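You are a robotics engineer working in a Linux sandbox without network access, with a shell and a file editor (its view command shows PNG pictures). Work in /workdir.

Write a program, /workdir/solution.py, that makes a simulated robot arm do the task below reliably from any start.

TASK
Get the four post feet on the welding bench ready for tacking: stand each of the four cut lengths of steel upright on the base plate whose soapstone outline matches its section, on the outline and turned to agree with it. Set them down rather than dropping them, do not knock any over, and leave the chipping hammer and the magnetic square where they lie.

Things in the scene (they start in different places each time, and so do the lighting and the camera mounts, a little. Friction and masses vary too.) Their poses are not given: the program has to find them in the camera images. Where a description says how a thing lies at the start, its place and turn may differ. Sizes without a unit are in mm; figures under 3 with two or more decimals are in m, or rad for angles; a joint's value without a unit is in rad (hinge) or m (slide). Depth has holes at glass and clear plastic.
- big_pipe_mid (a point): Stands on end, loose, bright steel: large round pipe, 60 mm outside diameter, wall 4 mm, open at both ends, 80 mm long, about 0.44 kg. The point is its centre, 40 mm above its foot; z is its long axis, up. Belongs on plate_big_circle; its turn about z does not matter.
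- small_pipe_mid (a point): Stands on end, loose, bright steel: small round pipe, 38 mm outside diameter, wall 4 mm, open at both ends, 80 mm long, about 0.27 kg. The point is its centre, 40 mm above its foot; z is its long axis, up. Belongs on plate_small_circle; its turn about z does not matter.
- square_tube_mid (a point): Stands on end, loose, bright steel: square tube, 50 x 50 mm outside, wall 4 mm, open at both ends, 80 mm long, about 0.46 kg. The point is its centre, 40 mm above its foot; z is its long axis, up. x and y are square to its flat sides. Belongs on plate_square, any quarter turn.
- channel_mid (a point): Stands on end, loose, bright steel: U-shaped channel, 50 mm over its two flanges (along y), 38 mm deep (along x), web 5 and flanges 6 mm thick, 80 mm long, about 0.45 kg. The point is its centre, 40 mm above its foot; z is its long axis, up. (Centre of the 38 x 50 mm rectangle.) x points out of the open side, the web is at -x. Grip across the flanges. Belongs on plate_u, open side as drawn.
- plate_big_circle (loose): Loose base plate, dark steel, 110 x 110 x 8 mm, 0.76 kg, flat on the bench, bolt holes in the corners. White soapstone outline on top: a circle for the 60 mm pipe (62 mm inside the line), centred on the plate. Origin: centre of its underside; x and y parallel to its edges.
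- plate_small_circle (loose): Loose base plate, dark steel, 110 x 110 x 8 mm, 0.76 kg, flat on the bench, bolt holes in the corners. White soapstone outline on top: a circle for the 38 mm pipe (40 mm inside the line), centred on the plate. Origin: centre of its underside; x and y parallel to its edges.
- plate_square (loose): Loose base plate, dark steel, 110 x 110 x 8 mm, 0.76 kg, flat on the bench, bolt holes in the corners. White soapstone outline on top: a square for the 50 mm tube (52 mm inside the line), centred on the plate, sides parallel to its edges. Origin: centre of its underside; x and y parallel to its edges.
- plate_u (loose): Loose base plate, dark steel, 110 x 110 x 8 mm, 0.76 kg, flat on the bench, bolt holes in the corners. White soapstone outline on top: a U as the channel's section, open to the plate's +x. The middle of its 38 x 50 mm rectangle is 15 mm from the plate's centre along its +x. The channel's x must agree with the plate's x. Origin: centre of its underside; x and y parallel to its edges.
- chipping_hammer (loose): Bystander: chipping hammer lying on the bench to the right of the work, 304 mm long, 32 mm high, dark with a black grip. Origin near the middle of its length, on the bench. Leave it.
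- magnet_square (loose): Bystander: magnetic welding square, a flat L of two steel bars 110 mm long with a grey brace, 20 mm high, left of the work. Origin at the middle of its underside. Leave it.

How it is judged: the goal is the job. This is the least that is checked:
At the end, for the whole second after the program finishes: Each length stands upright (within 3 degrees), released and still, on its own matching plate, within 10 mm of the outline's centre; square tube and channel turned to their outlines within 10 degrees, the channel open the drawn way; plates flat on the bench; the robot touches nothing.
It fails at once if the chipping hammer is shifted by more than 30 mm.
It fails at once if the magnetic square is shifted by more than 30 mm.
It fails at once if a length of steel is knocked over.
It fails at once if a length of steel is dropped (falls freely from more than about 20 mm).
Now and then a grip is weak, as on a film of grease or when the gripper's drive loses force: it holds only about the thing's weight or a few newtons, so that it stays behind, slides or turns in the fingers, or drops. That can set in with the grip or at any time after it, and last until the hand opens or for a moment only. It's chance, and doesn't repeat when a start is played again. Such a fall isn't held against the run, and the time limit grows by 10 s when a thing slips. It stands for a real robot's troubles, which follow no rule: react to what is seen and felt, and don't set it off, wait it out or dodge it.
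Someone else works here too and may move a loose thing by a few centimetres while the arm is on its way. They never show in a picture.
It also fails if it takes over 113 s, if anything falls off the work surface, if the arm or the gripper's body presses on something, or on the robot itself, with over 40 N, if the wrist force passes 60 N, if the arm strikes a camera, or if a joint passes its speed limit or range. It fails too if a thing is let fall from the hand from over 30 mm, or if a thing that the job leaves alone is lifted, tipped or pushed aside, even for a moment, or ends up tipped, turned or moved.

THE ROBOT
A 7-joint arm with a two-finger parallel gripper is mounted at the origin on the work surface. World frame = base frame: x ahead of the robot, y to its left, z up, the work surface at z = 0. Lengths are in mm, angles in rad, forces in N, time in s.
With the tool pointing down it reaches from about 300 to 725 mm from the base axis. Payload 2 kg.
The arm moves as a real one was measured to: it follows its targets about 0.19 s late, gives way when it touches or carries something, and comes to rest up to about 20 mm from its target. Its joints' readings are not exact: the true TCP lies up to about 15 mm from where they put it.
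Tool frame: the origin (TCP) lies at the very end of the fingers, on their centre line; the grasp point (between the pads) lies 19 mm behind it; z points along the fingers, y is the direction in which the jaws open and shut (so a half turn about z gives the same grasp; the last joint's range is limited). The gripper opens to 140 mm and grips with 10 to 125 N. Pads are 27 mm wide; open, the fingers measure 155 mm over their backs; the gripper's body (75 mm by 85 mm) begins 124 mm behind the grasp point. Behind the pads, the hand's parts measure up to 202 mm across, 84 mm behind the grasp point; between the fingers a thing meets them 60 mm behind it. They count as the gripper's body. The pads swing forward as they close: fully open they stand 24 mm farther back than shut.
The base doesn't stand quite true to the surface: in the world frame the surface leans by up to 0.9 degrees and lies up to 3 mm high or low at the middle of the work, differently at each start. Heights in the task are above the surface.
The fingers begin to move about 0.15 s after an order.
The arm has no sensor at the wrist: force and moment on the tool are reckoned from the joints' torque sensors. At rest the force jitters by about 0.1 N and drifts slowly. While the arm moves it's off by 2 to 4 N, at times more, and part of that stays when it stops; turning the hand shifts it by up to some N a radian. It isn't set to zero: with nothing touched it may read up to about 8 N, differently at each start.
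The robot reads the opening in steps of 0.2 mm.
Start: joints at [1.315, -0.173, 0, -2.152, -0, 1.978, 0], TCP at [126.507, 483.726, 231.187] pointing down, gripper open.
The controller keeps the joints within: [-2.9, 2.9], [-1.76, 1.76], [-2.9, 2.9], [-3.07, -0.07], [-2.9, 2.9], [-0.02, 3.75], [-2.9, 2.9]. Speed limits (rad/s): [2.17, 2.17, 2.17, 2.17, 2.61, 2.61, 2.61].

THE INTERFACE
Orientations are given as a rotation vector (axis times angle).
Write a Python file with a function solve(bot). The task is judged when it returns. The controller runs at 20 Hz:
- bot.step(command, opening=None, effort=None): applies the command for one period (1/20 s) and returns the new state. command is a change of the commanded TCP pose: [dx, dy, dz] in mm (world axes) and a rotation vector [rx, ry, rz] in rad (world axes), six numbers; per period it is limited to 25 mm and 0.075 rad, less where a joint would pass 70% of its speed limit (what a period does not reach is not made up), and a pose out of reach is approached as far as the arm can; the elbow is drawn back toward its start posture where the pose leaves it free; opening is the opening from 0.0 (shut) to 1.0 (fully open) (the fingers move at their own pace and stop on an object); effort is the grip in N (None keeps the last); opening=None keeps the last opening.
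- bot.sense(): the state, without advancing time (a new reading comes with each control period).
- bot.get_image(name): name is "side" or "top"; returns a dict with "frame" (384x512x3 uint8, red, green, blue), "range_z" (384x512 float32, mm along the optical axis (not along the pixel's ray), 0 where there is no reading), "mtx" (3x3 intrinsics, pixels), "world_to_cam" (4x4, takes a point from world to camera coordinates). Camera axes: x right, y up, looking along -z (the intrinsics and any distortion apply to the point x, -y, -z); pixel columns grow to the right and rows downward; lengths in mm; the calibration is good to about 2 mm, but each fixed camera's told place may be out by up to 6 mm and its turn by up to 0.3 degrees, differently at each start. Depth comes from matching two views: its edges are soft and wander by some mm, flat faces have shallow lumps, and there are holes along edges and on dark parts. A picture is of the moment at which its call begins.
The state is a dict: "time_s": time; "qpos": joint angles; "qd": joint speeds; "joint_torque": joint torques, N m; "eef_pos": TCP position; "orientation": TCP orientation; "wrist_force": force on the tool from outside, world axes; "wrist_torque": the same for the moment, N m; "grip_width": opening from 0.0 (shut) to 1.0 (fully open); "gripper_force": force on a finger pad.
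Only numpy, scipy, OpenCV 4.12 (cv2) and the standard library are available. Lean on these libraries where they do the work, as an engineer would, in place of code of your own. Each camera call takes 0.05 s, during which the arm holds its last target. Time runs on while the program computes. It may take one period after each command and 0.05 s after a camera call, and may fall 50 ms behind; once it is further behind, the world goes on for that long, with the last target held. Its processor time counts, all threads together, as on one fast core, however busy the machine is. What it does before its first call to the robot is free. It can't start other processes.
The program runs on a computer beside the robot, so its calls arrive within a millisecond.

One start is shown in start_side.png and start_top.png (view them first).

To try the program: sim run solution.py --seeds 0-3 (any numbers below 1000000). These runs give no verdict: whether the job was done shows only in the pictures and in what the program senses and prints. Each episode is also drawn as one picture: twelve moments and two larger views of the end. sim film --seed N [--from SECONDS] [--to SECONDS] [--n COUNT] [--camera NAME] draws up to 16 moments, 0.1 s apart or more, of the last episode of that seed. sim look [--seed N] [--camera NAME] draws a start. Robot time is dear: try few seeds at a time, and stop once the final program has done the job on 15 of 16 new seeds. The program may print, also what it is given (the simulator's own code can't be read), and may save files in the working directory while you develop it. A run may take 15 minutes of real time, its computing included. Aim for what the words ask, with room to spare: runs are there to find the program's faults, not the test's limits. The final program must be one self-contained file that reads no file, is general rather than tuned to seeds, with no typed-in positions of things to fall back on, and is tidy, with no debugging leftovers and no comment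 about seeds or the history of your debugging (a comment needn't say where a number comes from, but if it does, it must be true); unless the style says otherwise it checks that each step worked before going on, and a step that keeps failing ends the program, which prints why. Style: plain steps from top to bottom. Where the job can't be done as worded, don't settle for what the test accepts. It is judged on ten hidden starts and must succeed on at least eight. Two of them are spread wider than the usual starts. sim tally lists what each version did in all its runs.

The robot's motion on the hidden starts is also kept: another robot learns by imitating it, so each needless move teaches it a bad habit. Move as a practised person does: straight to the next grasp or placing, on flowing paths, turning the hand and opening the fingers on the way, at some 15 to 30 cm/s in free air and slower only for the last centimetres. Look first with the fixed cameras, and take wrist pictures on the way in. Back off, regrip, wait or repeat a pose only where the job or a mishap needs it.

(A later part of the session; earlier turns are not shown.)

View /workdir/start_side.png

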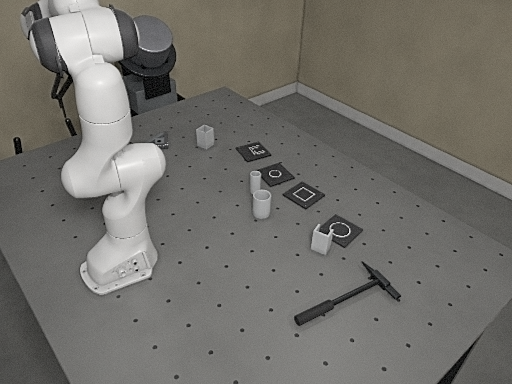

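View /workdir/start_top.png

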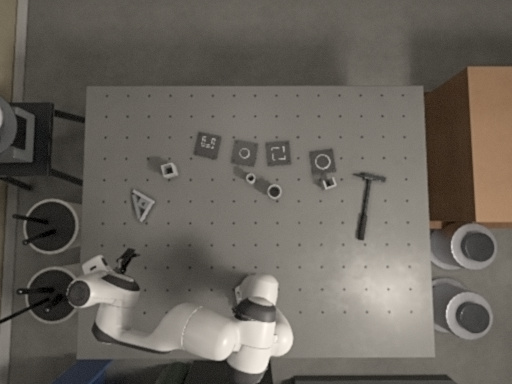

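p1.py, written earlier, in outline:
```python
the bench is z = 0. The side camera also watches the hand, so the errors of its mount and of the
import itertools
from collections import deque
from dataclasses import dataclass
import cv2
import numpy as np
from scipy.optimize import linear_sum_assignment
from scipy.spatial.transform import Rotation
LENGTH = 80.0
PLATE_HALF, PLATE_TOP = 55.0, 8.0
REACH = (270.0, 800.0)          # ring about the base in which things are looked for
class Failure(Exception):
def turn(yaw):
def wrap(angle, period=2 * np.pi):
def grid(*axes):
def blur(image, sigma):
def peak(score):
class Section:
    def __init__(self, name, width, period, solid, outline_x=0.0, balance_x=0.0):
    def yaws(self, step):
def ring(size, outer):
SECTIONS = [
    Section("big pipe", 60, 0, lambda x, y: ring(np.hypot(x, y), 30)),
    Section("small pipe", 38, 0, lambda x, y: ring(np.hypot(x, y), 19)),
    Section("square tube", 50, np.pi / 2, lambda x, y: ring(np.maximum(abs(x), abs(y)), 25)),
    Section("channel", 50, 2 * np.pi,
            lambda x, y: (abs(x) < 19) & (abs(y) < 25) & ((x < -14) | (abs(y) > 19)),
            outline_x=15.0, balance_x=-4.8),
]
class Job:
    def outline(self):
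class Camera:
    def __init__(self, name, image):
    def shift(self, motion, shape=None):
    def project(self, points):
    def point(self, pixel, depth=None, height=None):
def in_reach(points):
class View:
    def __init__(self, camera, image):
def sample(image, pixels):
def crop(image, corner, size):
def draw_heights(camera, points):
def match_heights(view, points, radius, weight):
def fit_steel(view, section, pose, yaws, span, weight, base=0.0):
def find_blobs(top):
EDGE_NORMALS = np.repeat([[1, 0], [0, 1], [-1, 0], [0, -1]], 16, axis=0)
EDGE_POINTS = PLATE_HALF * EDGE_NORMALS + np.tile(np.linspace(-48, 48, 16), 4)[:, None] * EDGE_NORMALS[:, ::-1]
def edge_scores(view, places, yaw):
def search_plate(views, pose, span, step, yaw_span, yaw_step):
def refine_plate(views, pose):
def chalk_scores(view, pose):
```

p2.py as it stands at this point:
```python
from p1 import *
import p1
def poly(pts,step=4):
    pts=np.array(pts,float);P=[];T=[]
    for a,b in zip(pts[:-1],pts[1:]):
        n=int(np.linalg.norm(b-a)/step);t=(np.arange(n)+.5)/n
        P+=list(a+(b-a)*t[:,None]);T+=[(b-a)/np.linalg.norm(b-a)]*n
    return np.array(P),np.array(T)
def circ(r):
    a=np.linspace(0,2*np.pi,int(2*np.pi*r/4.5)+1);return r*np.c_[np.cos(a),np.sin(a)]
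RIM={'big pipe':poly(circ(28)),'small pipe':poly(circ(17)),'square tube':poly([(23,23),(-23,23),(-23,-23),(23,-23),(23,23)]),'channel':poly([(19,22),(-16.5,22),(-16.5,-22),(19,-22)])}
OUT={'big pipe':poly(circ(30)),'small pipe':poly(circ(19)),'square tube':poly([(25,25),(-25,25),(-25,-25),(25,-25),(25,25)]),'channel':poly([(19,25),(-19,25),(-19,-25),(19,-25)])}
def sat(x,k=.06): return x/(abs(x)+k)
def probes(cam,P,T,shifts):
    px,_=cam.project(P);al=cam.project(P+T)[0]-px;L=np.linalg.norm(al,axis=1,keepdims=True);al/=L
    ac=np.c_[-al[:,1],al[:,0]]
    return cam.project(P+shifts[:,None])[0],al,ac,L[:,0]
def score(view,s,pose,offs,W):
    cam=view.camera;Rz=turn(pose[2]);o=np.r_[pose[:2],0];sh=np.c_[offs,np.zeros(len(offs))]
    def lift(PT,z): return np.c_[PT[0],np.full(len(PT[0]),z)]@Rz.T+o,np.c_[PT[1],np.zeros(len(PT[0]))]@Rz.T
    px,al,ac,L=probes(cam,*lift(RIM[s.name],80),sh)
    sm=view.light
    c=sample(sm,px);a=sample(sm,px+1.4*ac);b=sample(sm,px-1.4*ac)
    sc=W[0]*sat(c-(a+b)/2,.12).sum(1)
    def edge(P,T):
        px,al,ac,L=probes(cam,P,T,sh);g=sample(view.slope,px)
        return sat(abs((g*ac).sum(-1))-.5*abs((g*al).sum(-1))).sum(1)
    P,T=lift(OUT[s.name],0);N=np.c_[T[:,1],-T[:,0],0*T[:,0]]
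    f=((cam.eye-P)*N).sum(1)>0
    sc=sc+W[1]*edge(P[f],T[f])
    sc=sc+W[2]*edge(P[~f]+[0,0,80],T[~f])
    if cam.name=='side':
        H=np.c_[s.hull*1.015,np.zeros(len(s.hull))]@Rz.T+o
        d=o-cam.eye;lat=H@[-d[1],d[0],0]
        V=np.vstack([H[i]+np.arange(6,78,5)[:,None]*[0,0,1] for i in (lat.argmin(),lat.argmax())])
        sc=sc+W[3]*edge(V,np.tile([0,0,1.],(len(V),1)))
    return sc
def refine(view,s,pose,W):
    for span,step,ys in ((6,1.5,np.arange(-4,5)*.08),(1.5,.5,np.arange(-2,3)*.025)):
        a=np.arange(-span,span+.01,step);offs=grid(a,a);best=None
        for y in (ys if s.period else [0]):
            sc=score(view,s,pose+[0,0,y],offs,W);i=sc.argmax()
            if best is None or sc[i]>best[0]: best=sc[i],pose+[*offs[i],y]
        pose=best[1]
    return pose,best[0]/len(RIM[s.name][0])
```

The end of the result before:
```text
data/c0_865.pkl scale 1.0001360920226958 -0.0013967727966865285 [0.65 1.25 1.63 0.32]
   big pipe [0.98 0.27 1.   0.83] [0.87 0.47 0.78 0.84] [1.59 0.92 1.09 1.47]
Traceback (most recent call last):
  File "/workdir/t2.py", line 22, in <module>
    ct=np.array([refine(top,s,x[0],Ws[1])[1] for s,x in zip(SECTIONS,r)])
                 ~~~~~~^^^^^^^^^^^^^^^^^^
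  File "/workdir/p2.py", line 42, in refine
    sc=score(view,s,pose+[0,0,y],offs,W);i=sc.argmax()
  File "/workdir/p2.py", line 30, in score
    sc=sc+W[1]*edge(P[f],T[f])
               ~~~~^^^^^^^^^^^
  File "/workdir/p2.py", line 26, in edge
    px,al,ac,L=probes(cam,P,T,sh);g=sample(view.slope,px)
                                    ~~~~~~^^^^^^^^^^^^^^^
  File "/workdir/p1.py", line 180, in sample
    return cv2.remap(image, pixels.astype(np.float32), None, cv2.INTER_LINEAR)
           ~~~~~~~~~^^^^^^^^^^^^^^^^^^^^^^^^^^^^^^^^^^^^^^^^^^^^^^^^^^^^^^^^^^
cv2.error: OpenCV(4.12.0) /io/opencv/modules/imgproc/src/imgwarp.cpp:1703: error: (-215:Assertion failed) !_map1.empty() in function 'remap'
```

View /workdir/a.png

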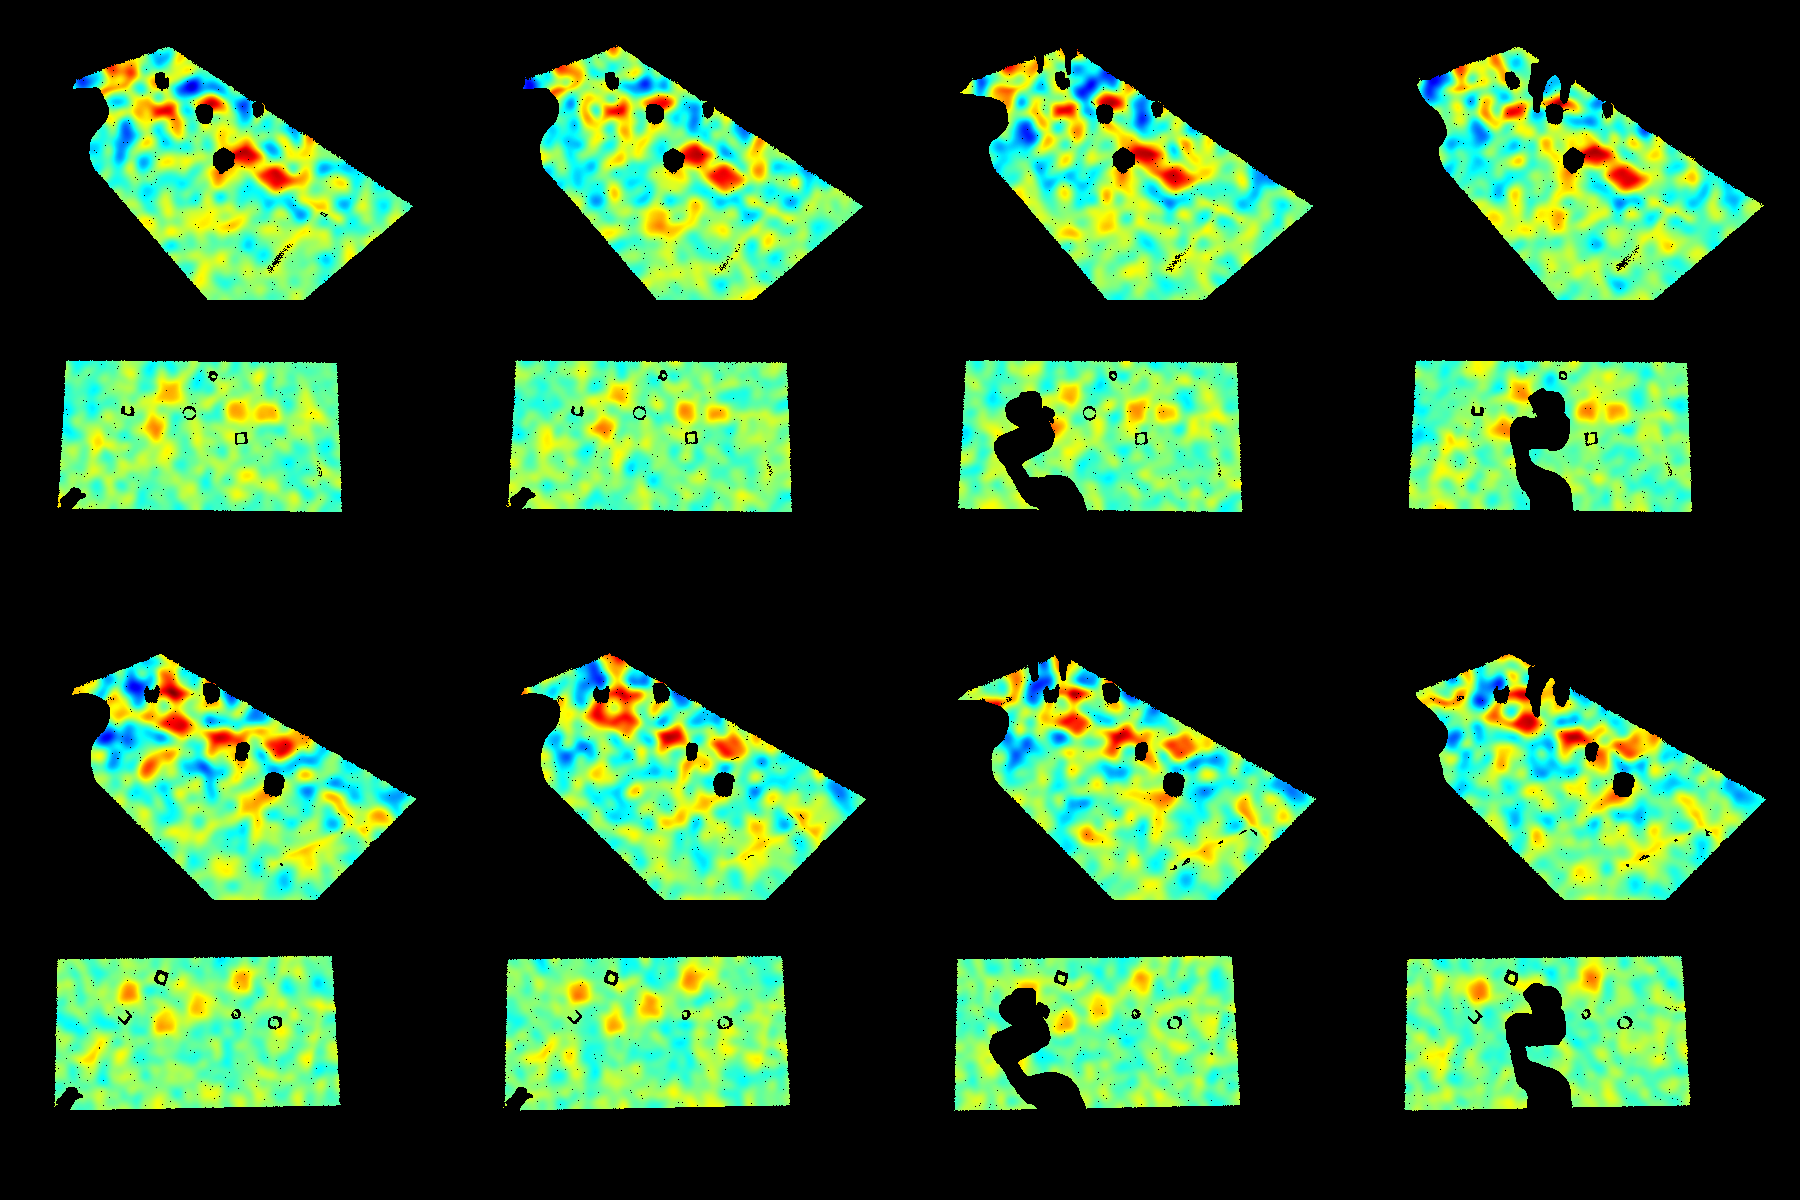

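```bash
cd /workdir; sed -i 's/^    def edge(P,T):/&\n        if not len(P): return 0/' p2.py; OMP_NUM_THREADS=1 python3 t2.py
```

View /workdir/a.png

```text
data/c0_865.pkl scale 1.0001360920226958 -0.0013967727966865285 [0.65 1.25 1.63 0.32]
   big pipe [0.98 0.27 1.   0.83] [0.87 0.47 0.78 0.84] [1.59 0.92 1.09 1.47]
   small pipe [-1.69  1.   -1.47 -0.27] [0.2  0.89 0.43 0.52] [0.54 2.15 0.51 0.84]
   channel [-0.21  0.08 -0.01  1.  ] [0.54 0.52 0.75 1.15] [0.8  0.95 1.15 1.79]
   square tube [0.68 0.15 1.   0.88] [0.69 0.64 0.97 0.81] [1.04 0.93 1.32 1.42]
data/c1_864.pkl scale 0.9958760980800367 -0.0017532212967938808 [1.41 0.18 1.71 0.72]
   square tube [0.91 0.2  1.   0.85] [0.83 0.66 1.03 0.87] [0.84 0.71 1.06 1.11]
   small pipe [-3.19  1.   -2.34 -0.86] [0.32 1.05 0.38 0.7 ] [0.63 1.64 0.63 0.96]
   big pipe [ 1.   -0.    0.92  0.86] [0.78 0.44 0.74 0.7 ] [1.28 0.64 0.83 0.85]
   channel [0.3  0.41 0.51 1.  ] [0.37 0.56 0.55 0.85] [0.69 0.78 0.87 1.48]
data/c2_860.pkl scale 0.9924114023987478 0.0029981867511431845 [1.41 2.09 0.49 1.07]
   square tube [0.84 0.4  1.   0.8 ] [0.71 0.5  0.97 0.87] [0.81 0.72 1.39 1.55]
   big pipe [1.   0.01 0.82 0.63] [0.9  0.62 0.77 0.77] [1.35 0.83 1.13 1.06]
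   channel [0.32 0.25 0.49 1.  ] [0.43 0.49 0.6  0.82] [0.95 1.35 1.02 1.75]
   small pipe [-1.59  1.   -1.41 -0.18] [0.25 1.03 0.36 0.51] [0.47 1.79 0.72 1.17]
data/c3_866.pkl scale 1.0027769071451766 0.005822430473498756 [0.85 0.25 0.86 1.19]
   small pipe [-2.23  1.   -1.58 -0.32] [0.34 0.97 0.44 0.68] [0.6  1.78 0.63 0.76]
   big pipe [1.   0.53 0.98 0.82] [0.93 0.53 0.8  0.86] [1.49 0.88 1.21 1.17]
   channel [0.16 0.42 0.32 1.  ] [0.54 0.67 0.77 1.16] [0.91 1.   1.01 1.64]
   square tube [0.79 0.27 1.   0.86] [0.73 0.55 1.   0.85] [0.83 0.84 1.41 1.54]
data/s2309.pkl scale 1.0000223852805985 0.008264862262240382 [0.1  0.27 0.18 0.36]
   small pipe [-1.39  1.   -0.88  0.05] [0.28 1.06 0.43 0.5 ] [0.57 1.74 0.49 0.73]
   channel [0.27 0.51 0.51 1.  ] [0.45 0.61 0.68 1.09] [0.85 0.93 1.04 1.91]
   big pipe [ 1.   -0.25  0.69  0.45] [0.95 0.62 0.82 1.03] [1.3  1.05 0.9  1.19]
   square tube [0.68 0.03 1.   0.74] [0.72 0.59 0.96 0.82] [0.77 0.7  1.52 1.41]
data/s2310.pkl scale 0.9938006377441497 0.0023212223257655226 [0.59 0.81 3.06 3.1 ]
   square tube [0.88 0.29 1.   0.83] [0.64 0.73 0.98 0.85] [1.14 1.01 1.39 1.44]
   small pipe [-0.89  1.   -0.74  0.09] [0.33 1.07 0.37 0.66] [0.41 1.53 0.63 0.89]
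   channel [-0.7   0.02 -0.41  1.  ] [0.45 0.45 0.68 0.99] [0.73 0.92 1.01 1.67]
   big pipe [1.   0.13 0.9  0.8 ] [1.02 0.48 0.85 0.93] [1.37 0.77 0.73 1.19]
(1, 0, 0, 0) [ 0.48 -0.02 -0.18] [1.45 1.29 1.4 ] [3.56 3.69 6.02]
(1, 1, 0, 1) [-0.17  0.07 -0.07] [2.33 1.68 1.77] [5.15 6.   6.02]
(1, 1, 1, 1) [-0.14  0.6   0.36] [2.78 1.99 1.41] [4.87 5.91 3.15]
(1, 0.5, 0.5, 1) [0.02 0.25 0.12] [2.36 1.52 1.21] [4.44 5.06 3.15]
(2, 1, 0, 1) [-0.1   0.13 -0.02] [1.88 1.39 1.52] [3.61 4.89 6.02]
(0, 1, 1, 1) [-1.93  1.77  0.37] [7.1  3.21 3.67] [15.83  7.8  12.32]
depth [-0.51  0.16] [2.71 1.16]
```

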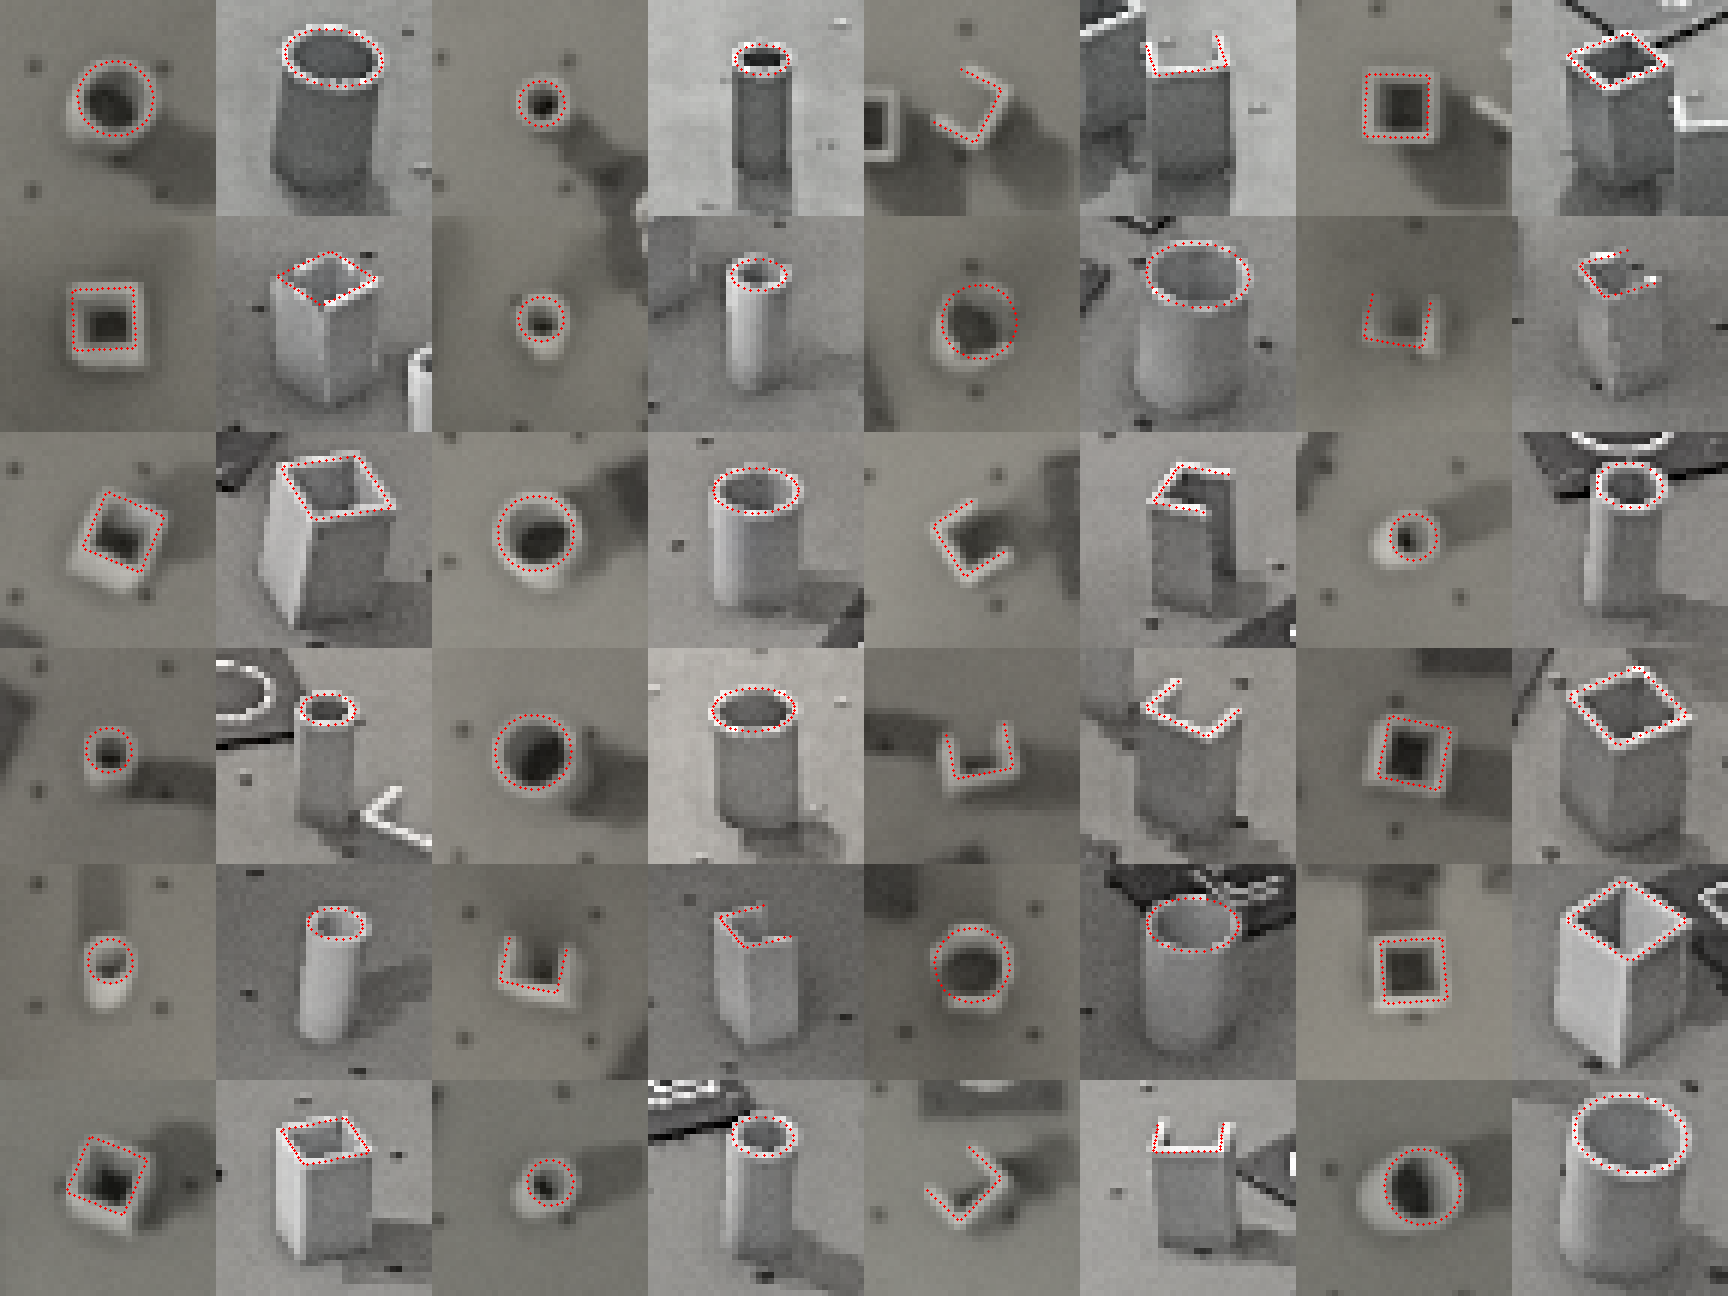

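```bash
cd /workdir; cat > p3.py <<'E'
from p1 import *
def slab(a,b,thick,wide):
    a,b=np.array(a,float),np.array(b,float)
    n=np.array([a[1]-b[1],b[0]-a[0]])*thick/2/np.linalg.norm(b-a)
    return np.array([[x,*p] for x in (-wide/2,wide/2) for p in (a-n,a+n,b-n,b+n)])
def hand_parts(gap):
    sin=(gap/2-3.7)/100;cos=np.sqrt(1-sin*sin)
    root=np.array([12.7,-172.5]);knee=root+[100*sin,100*cos];out=np.array([17.9,-6.5])
    elbow=root+out+[18.2*sin+26*cos,18.2*cos-26*sin]
    pad=gap/2+3.75
    finger=[slab((pad,knee[1]+7),(pad,knee[1]+72.5),7.5,27),slab(root,knee,9,35),slab(elbow,knee+out,11,27),slab(knee+[-4,6],knee+out+[2,2],14,27),slab(knee+[-1,0],knee+[-2,35],8,18)]
    a=np.arange(16)*np.pi/8;c=np.c_[np.cos(a),np.sin(a),0*a]
    body=np.vstack([37.5*c+[0,0,-245],37.5*c+[0,0,-200]])
    palm=np.array([[x,s*y,z] for x in (-16,16) for s in (-1,1) for y,z in ((38,-200),(40,-172),(20,-143))])
    return [body,palm]+finger+[f*[1,-1,1] for f in finger]
from scipy.spatial import ConvexHull
def fit_hand(view,pos,rot,gap,dbg=None):
    cam=view.camera;parts=[p@rot.T+pos for p in hand_parts(gap)]
    px=[cam.project(p)[0] for p in parts];allp=np.vstack(px)
    corner=np.floor(allp.min(0)).astype(int)-4;size=np.ceil(allp.max(0)).astype(int)+5-corner
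    fine=np.zeros(size[::-1]*4,np.uint8)
    for p in px: cv2.fillConvexPoly(fine,cv2.convexHull(np.int32(((p-corner+.5)*4-.5)*16)),255,shift=4)
    mask=cv2.resize(fine,tuple(size),interpolation=cv2.INTER_AREA)/np.float32(255)
    sm=blur(mask,.6);g=np.dstack([cv2.Sobel(sm,-1,1,0,scale=1/8),cv2.Sobel(sm,-1,0,1,scale=1/8)])
    g[:int(cam.project(pos+rot@[0,0,-190])[0][1]-corner[1])]=0
    r=10
    sl=crop(view.slope,corner-r,size+2*r);sl=sl/(np.linalg.norm(sl,axis=2,keepdims=True)+.1)
    best,pl=peak(cv2.matchTemplate(sl,-g,cv2.TM_CCORR));sh=pl-r
    best/=np.linalg.norm(g,axis=2).sum()
    mid=pos+rot@[0,0,-90];pm,dm=cam.project(mid)
    off=cam.point(pm+sh,depth=dm)-mid
    rc=np.argwhere(cv2.erode(mask,np.ones((3,3)))>.95)+corner[::-1]+np.round(sh[::-1]).astype(int)
    rays=cam.rays[rc[:,0],rc[:,1]];obs=view.depth[rc[:,0],rc[:,1]]
    T=[]
    for p in parts:
        eq=ConvexHull(p+off).equations;den=rays@eq[:,:3].T;t=-(eq[:,:3]@cam.eye+eq[:,3])/den
        a=np.where(den<0,t,-1e9).max(1);b=np.where(den>0,t,1e9).min(1);T.append(np.where(a<b,a,1e9))
    T=np.array(T);k=T.argmin(0);res=obs-T.min(0);ok=abs(res)<35
    if dbg is not None:
        kk=np.where(k>6,k-5,k)
        print('     ',[(int((ok&(kk==i)).sum()),round(float(np.median(res[ok&(kk==i)])),1)) if (ok&(kk==i)).sum()>3 else 0 for i in range(5)])
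        im=cv2.resize(np.exp(crop(view.light,corner-4,np.array([80,100])))*1.8,None,fx=5,fy=5,interpolation=cv2.INTER_CUBIC).clip(0,255).astype('u1');im=cv2.cvtColor(im,cv2.COLOR_GRAY2BGR)
        cs,_=cv2.findContours(fine,cv2.RETR_LIST,cv2.CHAIN_APPROX_NONE)
        cv2.polylines(im,[np.int32(((c+.5)/4+sh+4)*5) for c in cs],True,(0,0,255));dbg.append(im)
    dr=np.median(res[ok]) if ok.any() else 0
    return cam.point(pm+sh,depth=dm+dr)-mid,best,sh,dr
E
cat > t3.py <<'E'
import pickle,glob,time
from p3 import *
np.set_printoptions(suppress=True,precision=2,linewidth=200)
dbg=[]
for f in sorted(glob.glob('data/s*.pkl')):
    shots=pickle.load(open(f,'rb'))[1];C=Camera('side',shots[0]['side'][0])
    for sh in shots[1:]:
      for i,im in enumerate(sh['side']):
        if 'world_to_cam' not in im: continue
        s=sh['s'];v=View(C,im);t=time.time()
        r=fit_hand(v,(C.to_bench@[*s['eef_pos'],1])[:3],C.to_bench[:3,:3]@Rotation.from_rotvec(s['orientation']).as_matrix(),140*s['grip_width'],dbg if i==0 else None)
        print(r[0],round(r[1],2),r[2],round(r[3],1),round(time.time()-t,3))
cv2.imwrite('a.png',np.vstack([np.hstack(dbg[i:i+5]) for i in range(0,15,5)]))
E
OMP_NUM_THREADS=1 python3 t3.py
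```

View /workdir/a.png

```text
      [(279, 5.9), (139, 10.0), (9, 19.9), (64, 12.3), (40, 23.8)]
[ -9.92  10.79 -11.26] 0.48 [-3.79  2.42] 8.9 0.01
[ -9.61  11.29 -11.72] 0.47 [-3.79  2.45] 9.6 0.005
      [(346, 5.7), (175, 9.0), (80, 12.7), (175, 7.2), (220, 10.6)]
[-5.46 11.81 -4.77] 0.44 [-3.51  0.22] 7.6 0.007
[-5.54 11.69 -4.6 ] 0.44 [-3.51  0.2 ] 7.4 0.007
      [(278, 7.3), (87, 9.7), (30, 8.5), 0, (149, 12.8)]
[-5.84 11.01 -7.87] 0.45 [-3.47  1.13] 8.9 0.006
[-5.95 11.01 -8.79] 0.45 [-3.5   1.38] 9.4 0.005
      [(157, 5.5), (182, 8.6), (69, 13.8), (202, 6.6), (211, 10.9)]
[-6.52 13.21 -5.65] 0.46 [-4.03  0.36] 8.5 0.007
[-7.45 11.97 -4.6 ] 0.46 [-4.01  0.35] 6.7 0.006
      [(345, 10.2), (139, 13.5), 0, (66, 16.2), (21, 25.5)]
[ -6.97  11.12 -13.82] 0.39 [-3.79  2.72] 12.1 0.006
[ -6.4   11.76 -14.47] 0.4 [-3.78  2.74] 13.2 0.005
      [(266, 7.9), (115, 9.2), (66, 9.8), (36, 12.1), (176, 14.0)]
[-6.06 11.67 -8.96] 0.46 [-3.65  1.34] 9.9 0.006
[-6.25 11.15 -8.88] 0.45 [-3.6   1.41] 9.4 0.005
      [(341, 9.3), (153, 14.7), (10, 23.0), (102, 13.3), (57, 19.6)]
[ -5.8   12.31 -11.44] 0.42 [-3.73  1.86] 11.9 0.006
[ -5.33  12.84 -12.01] 0.42 [-3.72  1.88] 12.8 0.005
      [(348, 4.8), (167, 7.5), (61, 12.2), (173, 9.3), (166, 10.1)]
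[-6.74 11.72 -5.6 ] 0.44 [-3.8   0.56] 7.5 0.007
[-6.7  11.8  -5.93] 0.45 [-3.81  0.63] 7.8 0.006
      [(321, 5.7), (114, 9.0), (79, 6.6), (84, 5.9), (169, 14.0)]
[-7.46 11.   -7.87] 0.42 [-3.85  1.29] 8.1 0.006
[-7.02 11.53 -8.32] 0.43 [-3.85  1.3 ] 8.9 0.005
      [(360, 9.9), (151, 12.9), (4, 32.6), (117, 15.7), (42, 26.6)]
[ -6.81  11.53 -13.52] 0.43 [-3.83  2.58] 12.3 0.006
[ -7.09  11.14 -13.11] 0.42 [-3.82  2.55] 11.6 0.006
      [(211, 1.2), (78, 6.9), (7, 29.5), (70, 12.2), (21, 18.2)]
[-7.73  9.53 -5.19] 0.56 [-3.16  1.05] 5.0 0.006
[-8.08  9.03 -4.79] 0.55 [-3.17  1.03] 4.3 0.005
      [(307, -0.6), (164, 6.1), (77, 4.6), (192, 2.5), (234, 3.2)]
[-4.41  9.57  2.68] 0.52 [-2.89 -1.32] 2.0 0.007
[-5.16  8.66  3.38] 0.52 [-2.88 -1.31] 0.6 0.006
      [(252, -0.9), (84, -0.1), (38, 1.1), (7, 1.1), (148, 7.0)]
[-6.01  8.45  0.34] 0.57 [-3.02 -0.43] 1.9 0.006
[-4.95  9.64 -0.61] 0.57 [-3.02 -0.44] 3.7 0.005
      [(172, -2.6), (170, 1.2), (81, 6.3), (193, 0.8), (214, 3.6)]
[-7.39  9.41  1.12] 0.45 [-3.53 -0.59] 1.3 0.006
[-7.83  8.89  1.44] 0.45 [-3.52 -0.56] 0.6 0.006
      [(278, 1.6), (153, 4.2), 0, (93, 14.6), (13, 23.1)]
[-6.69  8.65 -3.53] 0.49 [-3.21  0.6 ] 4.0 0.006
[-6.47  8.86 -3.56] 0.49 [-3.2   0.56] 4.3 0.005
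      [(236, 0.2), (66, -1.3), (60, 6.7), (23, 5.9), (156, 8.2)]
[-5.67 10.06 -1.03] 0.57 [-3.26 -0.31] 3.9 0.006
[-5.54 10.23 -1.24] 0.57 [-3.27 -0.29] 4.2 0.004
      [(319, 0.7), (171, 4.2), (7, 22.9), (81, 4.9), (33, 15.7)]
[-6.88  8.82 -2.16] 0.5 [-3.29  0.26] 3.2 0.006
[-6.86  8.89 -2.25] 0.5 [-3.29  0.27] 3.3 0.005
      [(276, -0.7), (163, 0.1), (71, 6.1), (179, 3.8), (159, 3.1)]
[-6.64  9.71  1.43] 0.43 [-3.42 -0.78] 1.7 0.007
[-6.58  9.66  1.44] 0.43 [-3.4  -0.79] 1.7 0.005
      [(304, -0.6), (105, -0.4), (68, 4.0), (67, 0.4), (168, 8.5)]
[-6.51  9.6  -0.19] 0.52 [-3.36 -0.37] 2.6 0.007
[-6.56  9.49 -0.14] 0.52 [-3.35 -0.37] 2.5 0.006
      [(325, 2.8), (130, 7.7), (4, 19.2), (105, 10.4), (34, 17.9)]
[-6.57  8.12 -6.53] 0.47 [-3.06  1.41] 5.6 0.007
[-6.21  8.52 -6.85] 0.47 [-3.06  1.4 ] 6.2 0.006
```

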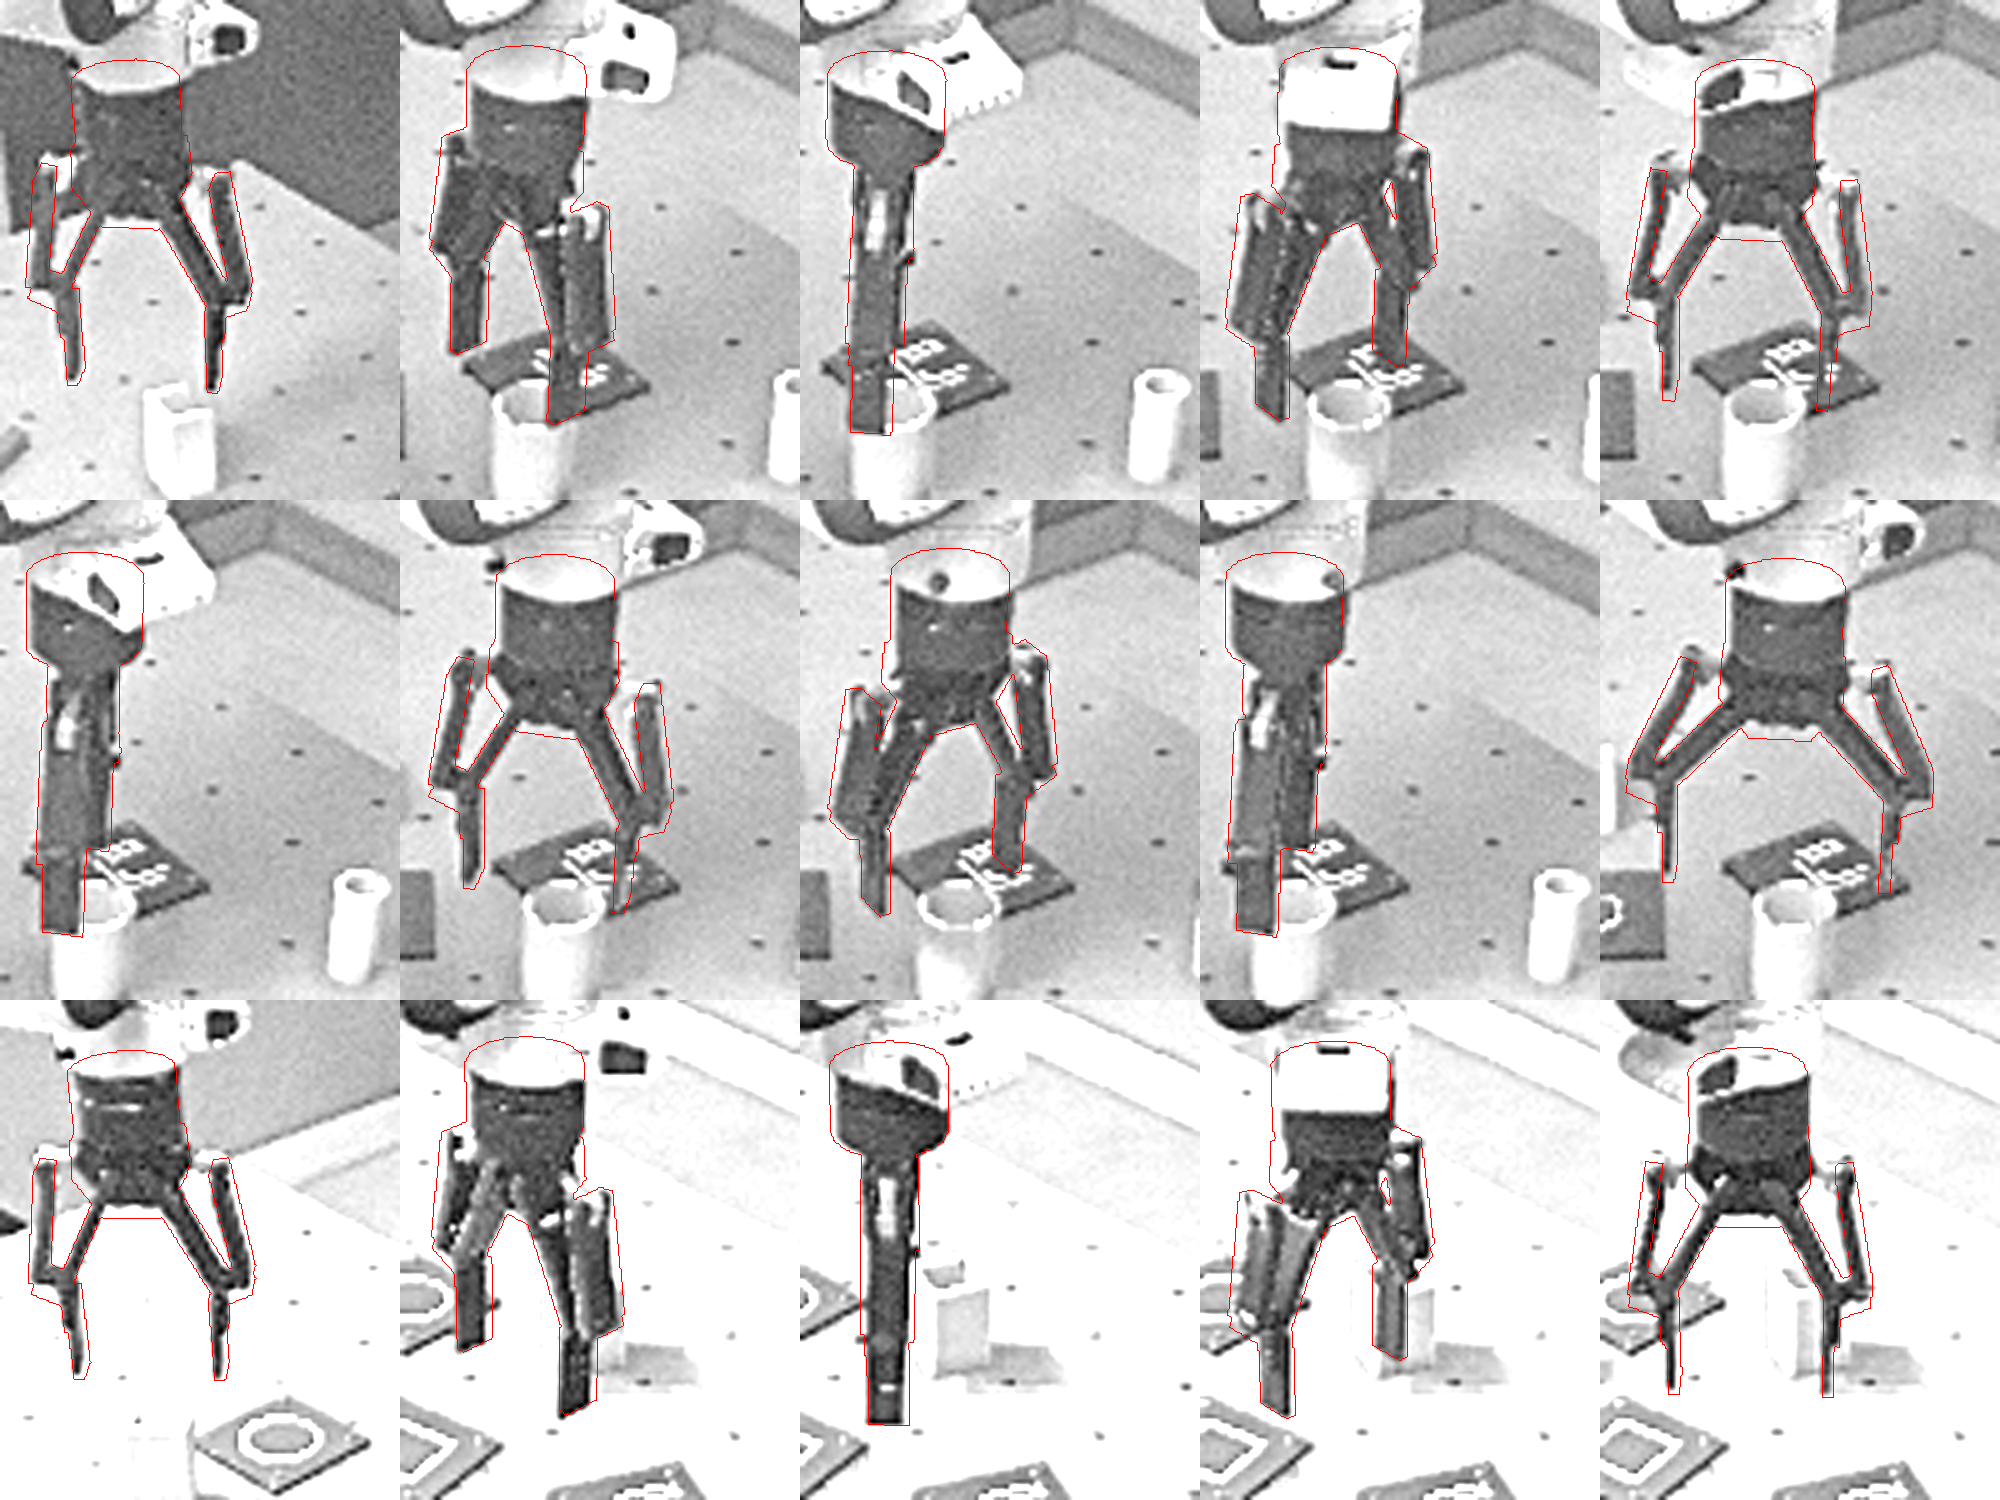

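```bash
cd /workdir; cat > t4.py <<'E'
import pickle,glob,time
import p3
from p3 import *
from scipy.optimize import minimize
np.set_printoptions(suppress=True,precision=2,linewidth=200)
D=[]
for f in sorted(glob.glob('data/s*.pkl')):
    shots=pickle.load(open(f,'rb'))[1];C=Camera('side',shots[0]['side'][0])
    D.append([(View(C,sh['side'][0]),(C.to_bench@[*sh['s']['eef_pos'],1])[:3],C.to_bench[:3,:3]@Rotation.from_rotvec(sh['s']['orientation']).as_matrix(),140*sh['s']['grip_width']) for sh in shots[2:]])
P=dict(L=72.5,oy=17.9,oz=-6.5,ea=18.2,eb=26,padt=7.5,padw=27,it=8,iw=35,ot=10,ow=27,kt=10,k0=4,k1=0,rl=35,rt=8,bz=-200,px=16,p0=30,p1=40,p1z=-175,p2=20,p2z=-149,ky=3.7)
def mk(p):
  globals().update(p)
  def hand_parts(gap):
    sin=(gap/2-ky)/100;cos=np.sqrt(1-sin*sin)
    root=np.array([12.7,-100-L]);knee=root+[100*sin,100*cos];out=np.array([oy,oz])
    elbow=root+out+[ea*sin+eb*cos,ea*cos-eb*sin]
    pad=gap/2+padt/2
    finger=[slab((pad,knee[1]+7),(pad,knee[1]+L),padt,padw),slab(root,knee,it,iw),slab(elbow,knee+out,ot,ow),slab(knee+[-4,k0],knee+out+[2,k1],kt,27),slab(knee+[-1,0],knee+[-2,rl],rt,18)]
    a=np.arange(16)*np.pi/8;c=np.c_[np.cos(a),np.sin(a),0*a]
    body=np.vstack([37.5*c+[0,0,-245],37.5*c+[0,0,bz]])
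    palm=np.array([[x,s*y,z] for x in (-px,px) for s in (-1,1) for y,z in ((p0,-200),(p1,p1z),(p2,p2z))])
    return [body,palm]+finger+[f*[1,-1,1] for f in finger]
  p3.hand_parts=hand_parts
def cost(p,show=False):
    mk(p);c=0
    for d in D:
        r=[fit_hand(*x,dbg if show else None) for x in d]
        sh=np.array([x[2] for x in r]);c+=-np.mean([x[1] for x in r])+.03*sh.std(0).sum()
        if show:
            for x in r: print(*x)
    return c
best=cost(P)
for st in (2,2,1,1,1,.5):
    for k in P:
        if k in('padw','padt'): continue
        for s in (st,-st):
            Q=dict(P);Q[k]+=s;c=cost(Q)
            if c<best-3e-4: best,P=c,Q;break
    print(best)
print(P);dbg=[];cost(P,True)
cv2.imwrite('a.png',np.vstack([np.hstack(dbg[i:i+5]) for i in range(0,10,5)]))
E
OMP_NUM_THREADS=1 python3 t4.py
```

View /workdir/a.png

```text
-1.082587
-1.0943089
-1.0996389
-1.1006582
-1.1006582
-1.1017597
{'L': 68.5, 'oy': 15.899999999999999, 'oz': -5.5, 'ea': 19.2, 'eb': 23, 'padt': 7.5, 'padw': 27, 'it': 7, 'iw': 30.5, 'ot': 9, 'ow': 23, 'kt': 6, 'k0': 2, 'k1': -4, 'rl': 35, 'rt': 9.5, 'bz': -200, 'px': 14, 'p0': 26, 'p1': 39, 'p1z': -177, 'p2': 20, 'p2z': -146, 'ky': 3.7}
      [(348, 5.5), (155, 3.2), (61, 12.2), (139, 3.6), (192, 4.0)]
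      [(278, 7.6), (82, 2.9), (30, 9.3), (6, -10.2), (146, 7.7)]
      [(165, 6.7), (155, 6.3), (66, 14.0), (162, 3.9), (175, 6.7)]
      [(324, 6.5), (151, 6.5), 0, (55, 9.2), (16, 17.0)]
      [(267, 7.5), (100, 1.1), (67, 8.3), (61, -1.2), (154, 7.6)]
      [(339, 7.0), (157, 9.1), (13, 20.5), (77, 6.6), (59, 13.1)]
      [(346, 6.0), (147, 5.2), (53, 12.4), (133, 4.4), (150, 5.6)]
      [(323, 4.7), (104, 1.7), (79, 6.0), (94, -5.7), (148, 8.6)]
      [(347, 6.3), (158, 5.7), (4, 28.7), (91, 8.4), (37, 13.3)]
[-6.53  9.78 -3.27] 0.52068067 [-3.37  0.21] 4.9410503751834085
[-7.44 10.04 -7.19] 0.47466153 [-3.66  1.25] 7.092706682172775
[-7.41 10.76 -5.81] 0.52172554 [-3.78  0.8 ] 6.69358660012017
[-7.78  9.95 -6.96] 0.5480902 [-3.72  1.23] 6.7308246938537195
[-8.08 10.29 -6.41] 0.5339538 [-3.85  1.08] 6.456057635878892
[-6.54 11.21 -7.21] 0.53743386 [-3.67  1.01] 8.267393071081074
[-7.15  9.65 -5.92] 0.50805575 [-3.51  0.95] 6.201381885282444
[-9.23  9.59 -5.22] 0.49462622 [-3.98  0.99] 4.732223740361178
[-7.53 10.24 -6.24] 0.55888814 [-3.71  0.99] 6.580892936152395
      [(301, -0.3), (139, 1.7), (68, 4.7), (169, -1.3), (196, -0.6)]
      [(251, -0.8), (77, -5.0), (29, 1.9), (5, -15.2), (143, 2.1)]
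      [(172, -2.6), (146, -1.8), (61, 2.9), (162, -2.5), (184, -2.5)]
      [(265, 0.0), (166, -0.8), 0, (63, 7.2), (13, 17.2)]
      [(237, 0.1), (60, -7.7), (57, 6.2), (44, -5.2), (132, 2.1)]
      [(311, -0.3), (173, -0.2), (9, 18.6), (59, -0.6), (33, 13.8)]
      [(275, 0.1), (143, -2.6), (58, 1.4), (149, -1.3), (145, 0.4)]
      [(301, -0.9), (91, -6.4), (68, 3.6), (83, -8.3), (130, 2.4)]
      [(321, -0.3), (134, 0.2), (6, 14.5), (68, 5.5), (26, 11.5)]
[-5.44  7.77  3.36] 0.60854673 [-2.77 -1.17] -0.07400447826216805
[-7.07  7.48  0.93] 0.60412866 [-3.07 -0.35] 0.39568342863969974
[-7.73  6.54  3.24] 0.54963404 [-3.04 -0.75] -1.9144132716996864
[-7.2   7.58  0.57] 0.66565394 [-3.12 -0.25] 0.6044762983551664
[-7.51  8.36  0.83] 0.61946565 [-3.34 -0.38] 0.7645360732103654
[-7.5   7.77  1.24] 0.64090365 [-3.22 -0.41] 0.1557923391019358
[-6.45  7.27  2.15] 0.5596327 [-2.89 -0.7 ] -0.16052211057171917
[-8.12  8.36  1.42] 0.5773982 [-3.48 -0.46] 0.09873255657157642
[-6.89  7.33  0.23] 0.6513631 [-3.   -0.17] 0.8156071099715518
```

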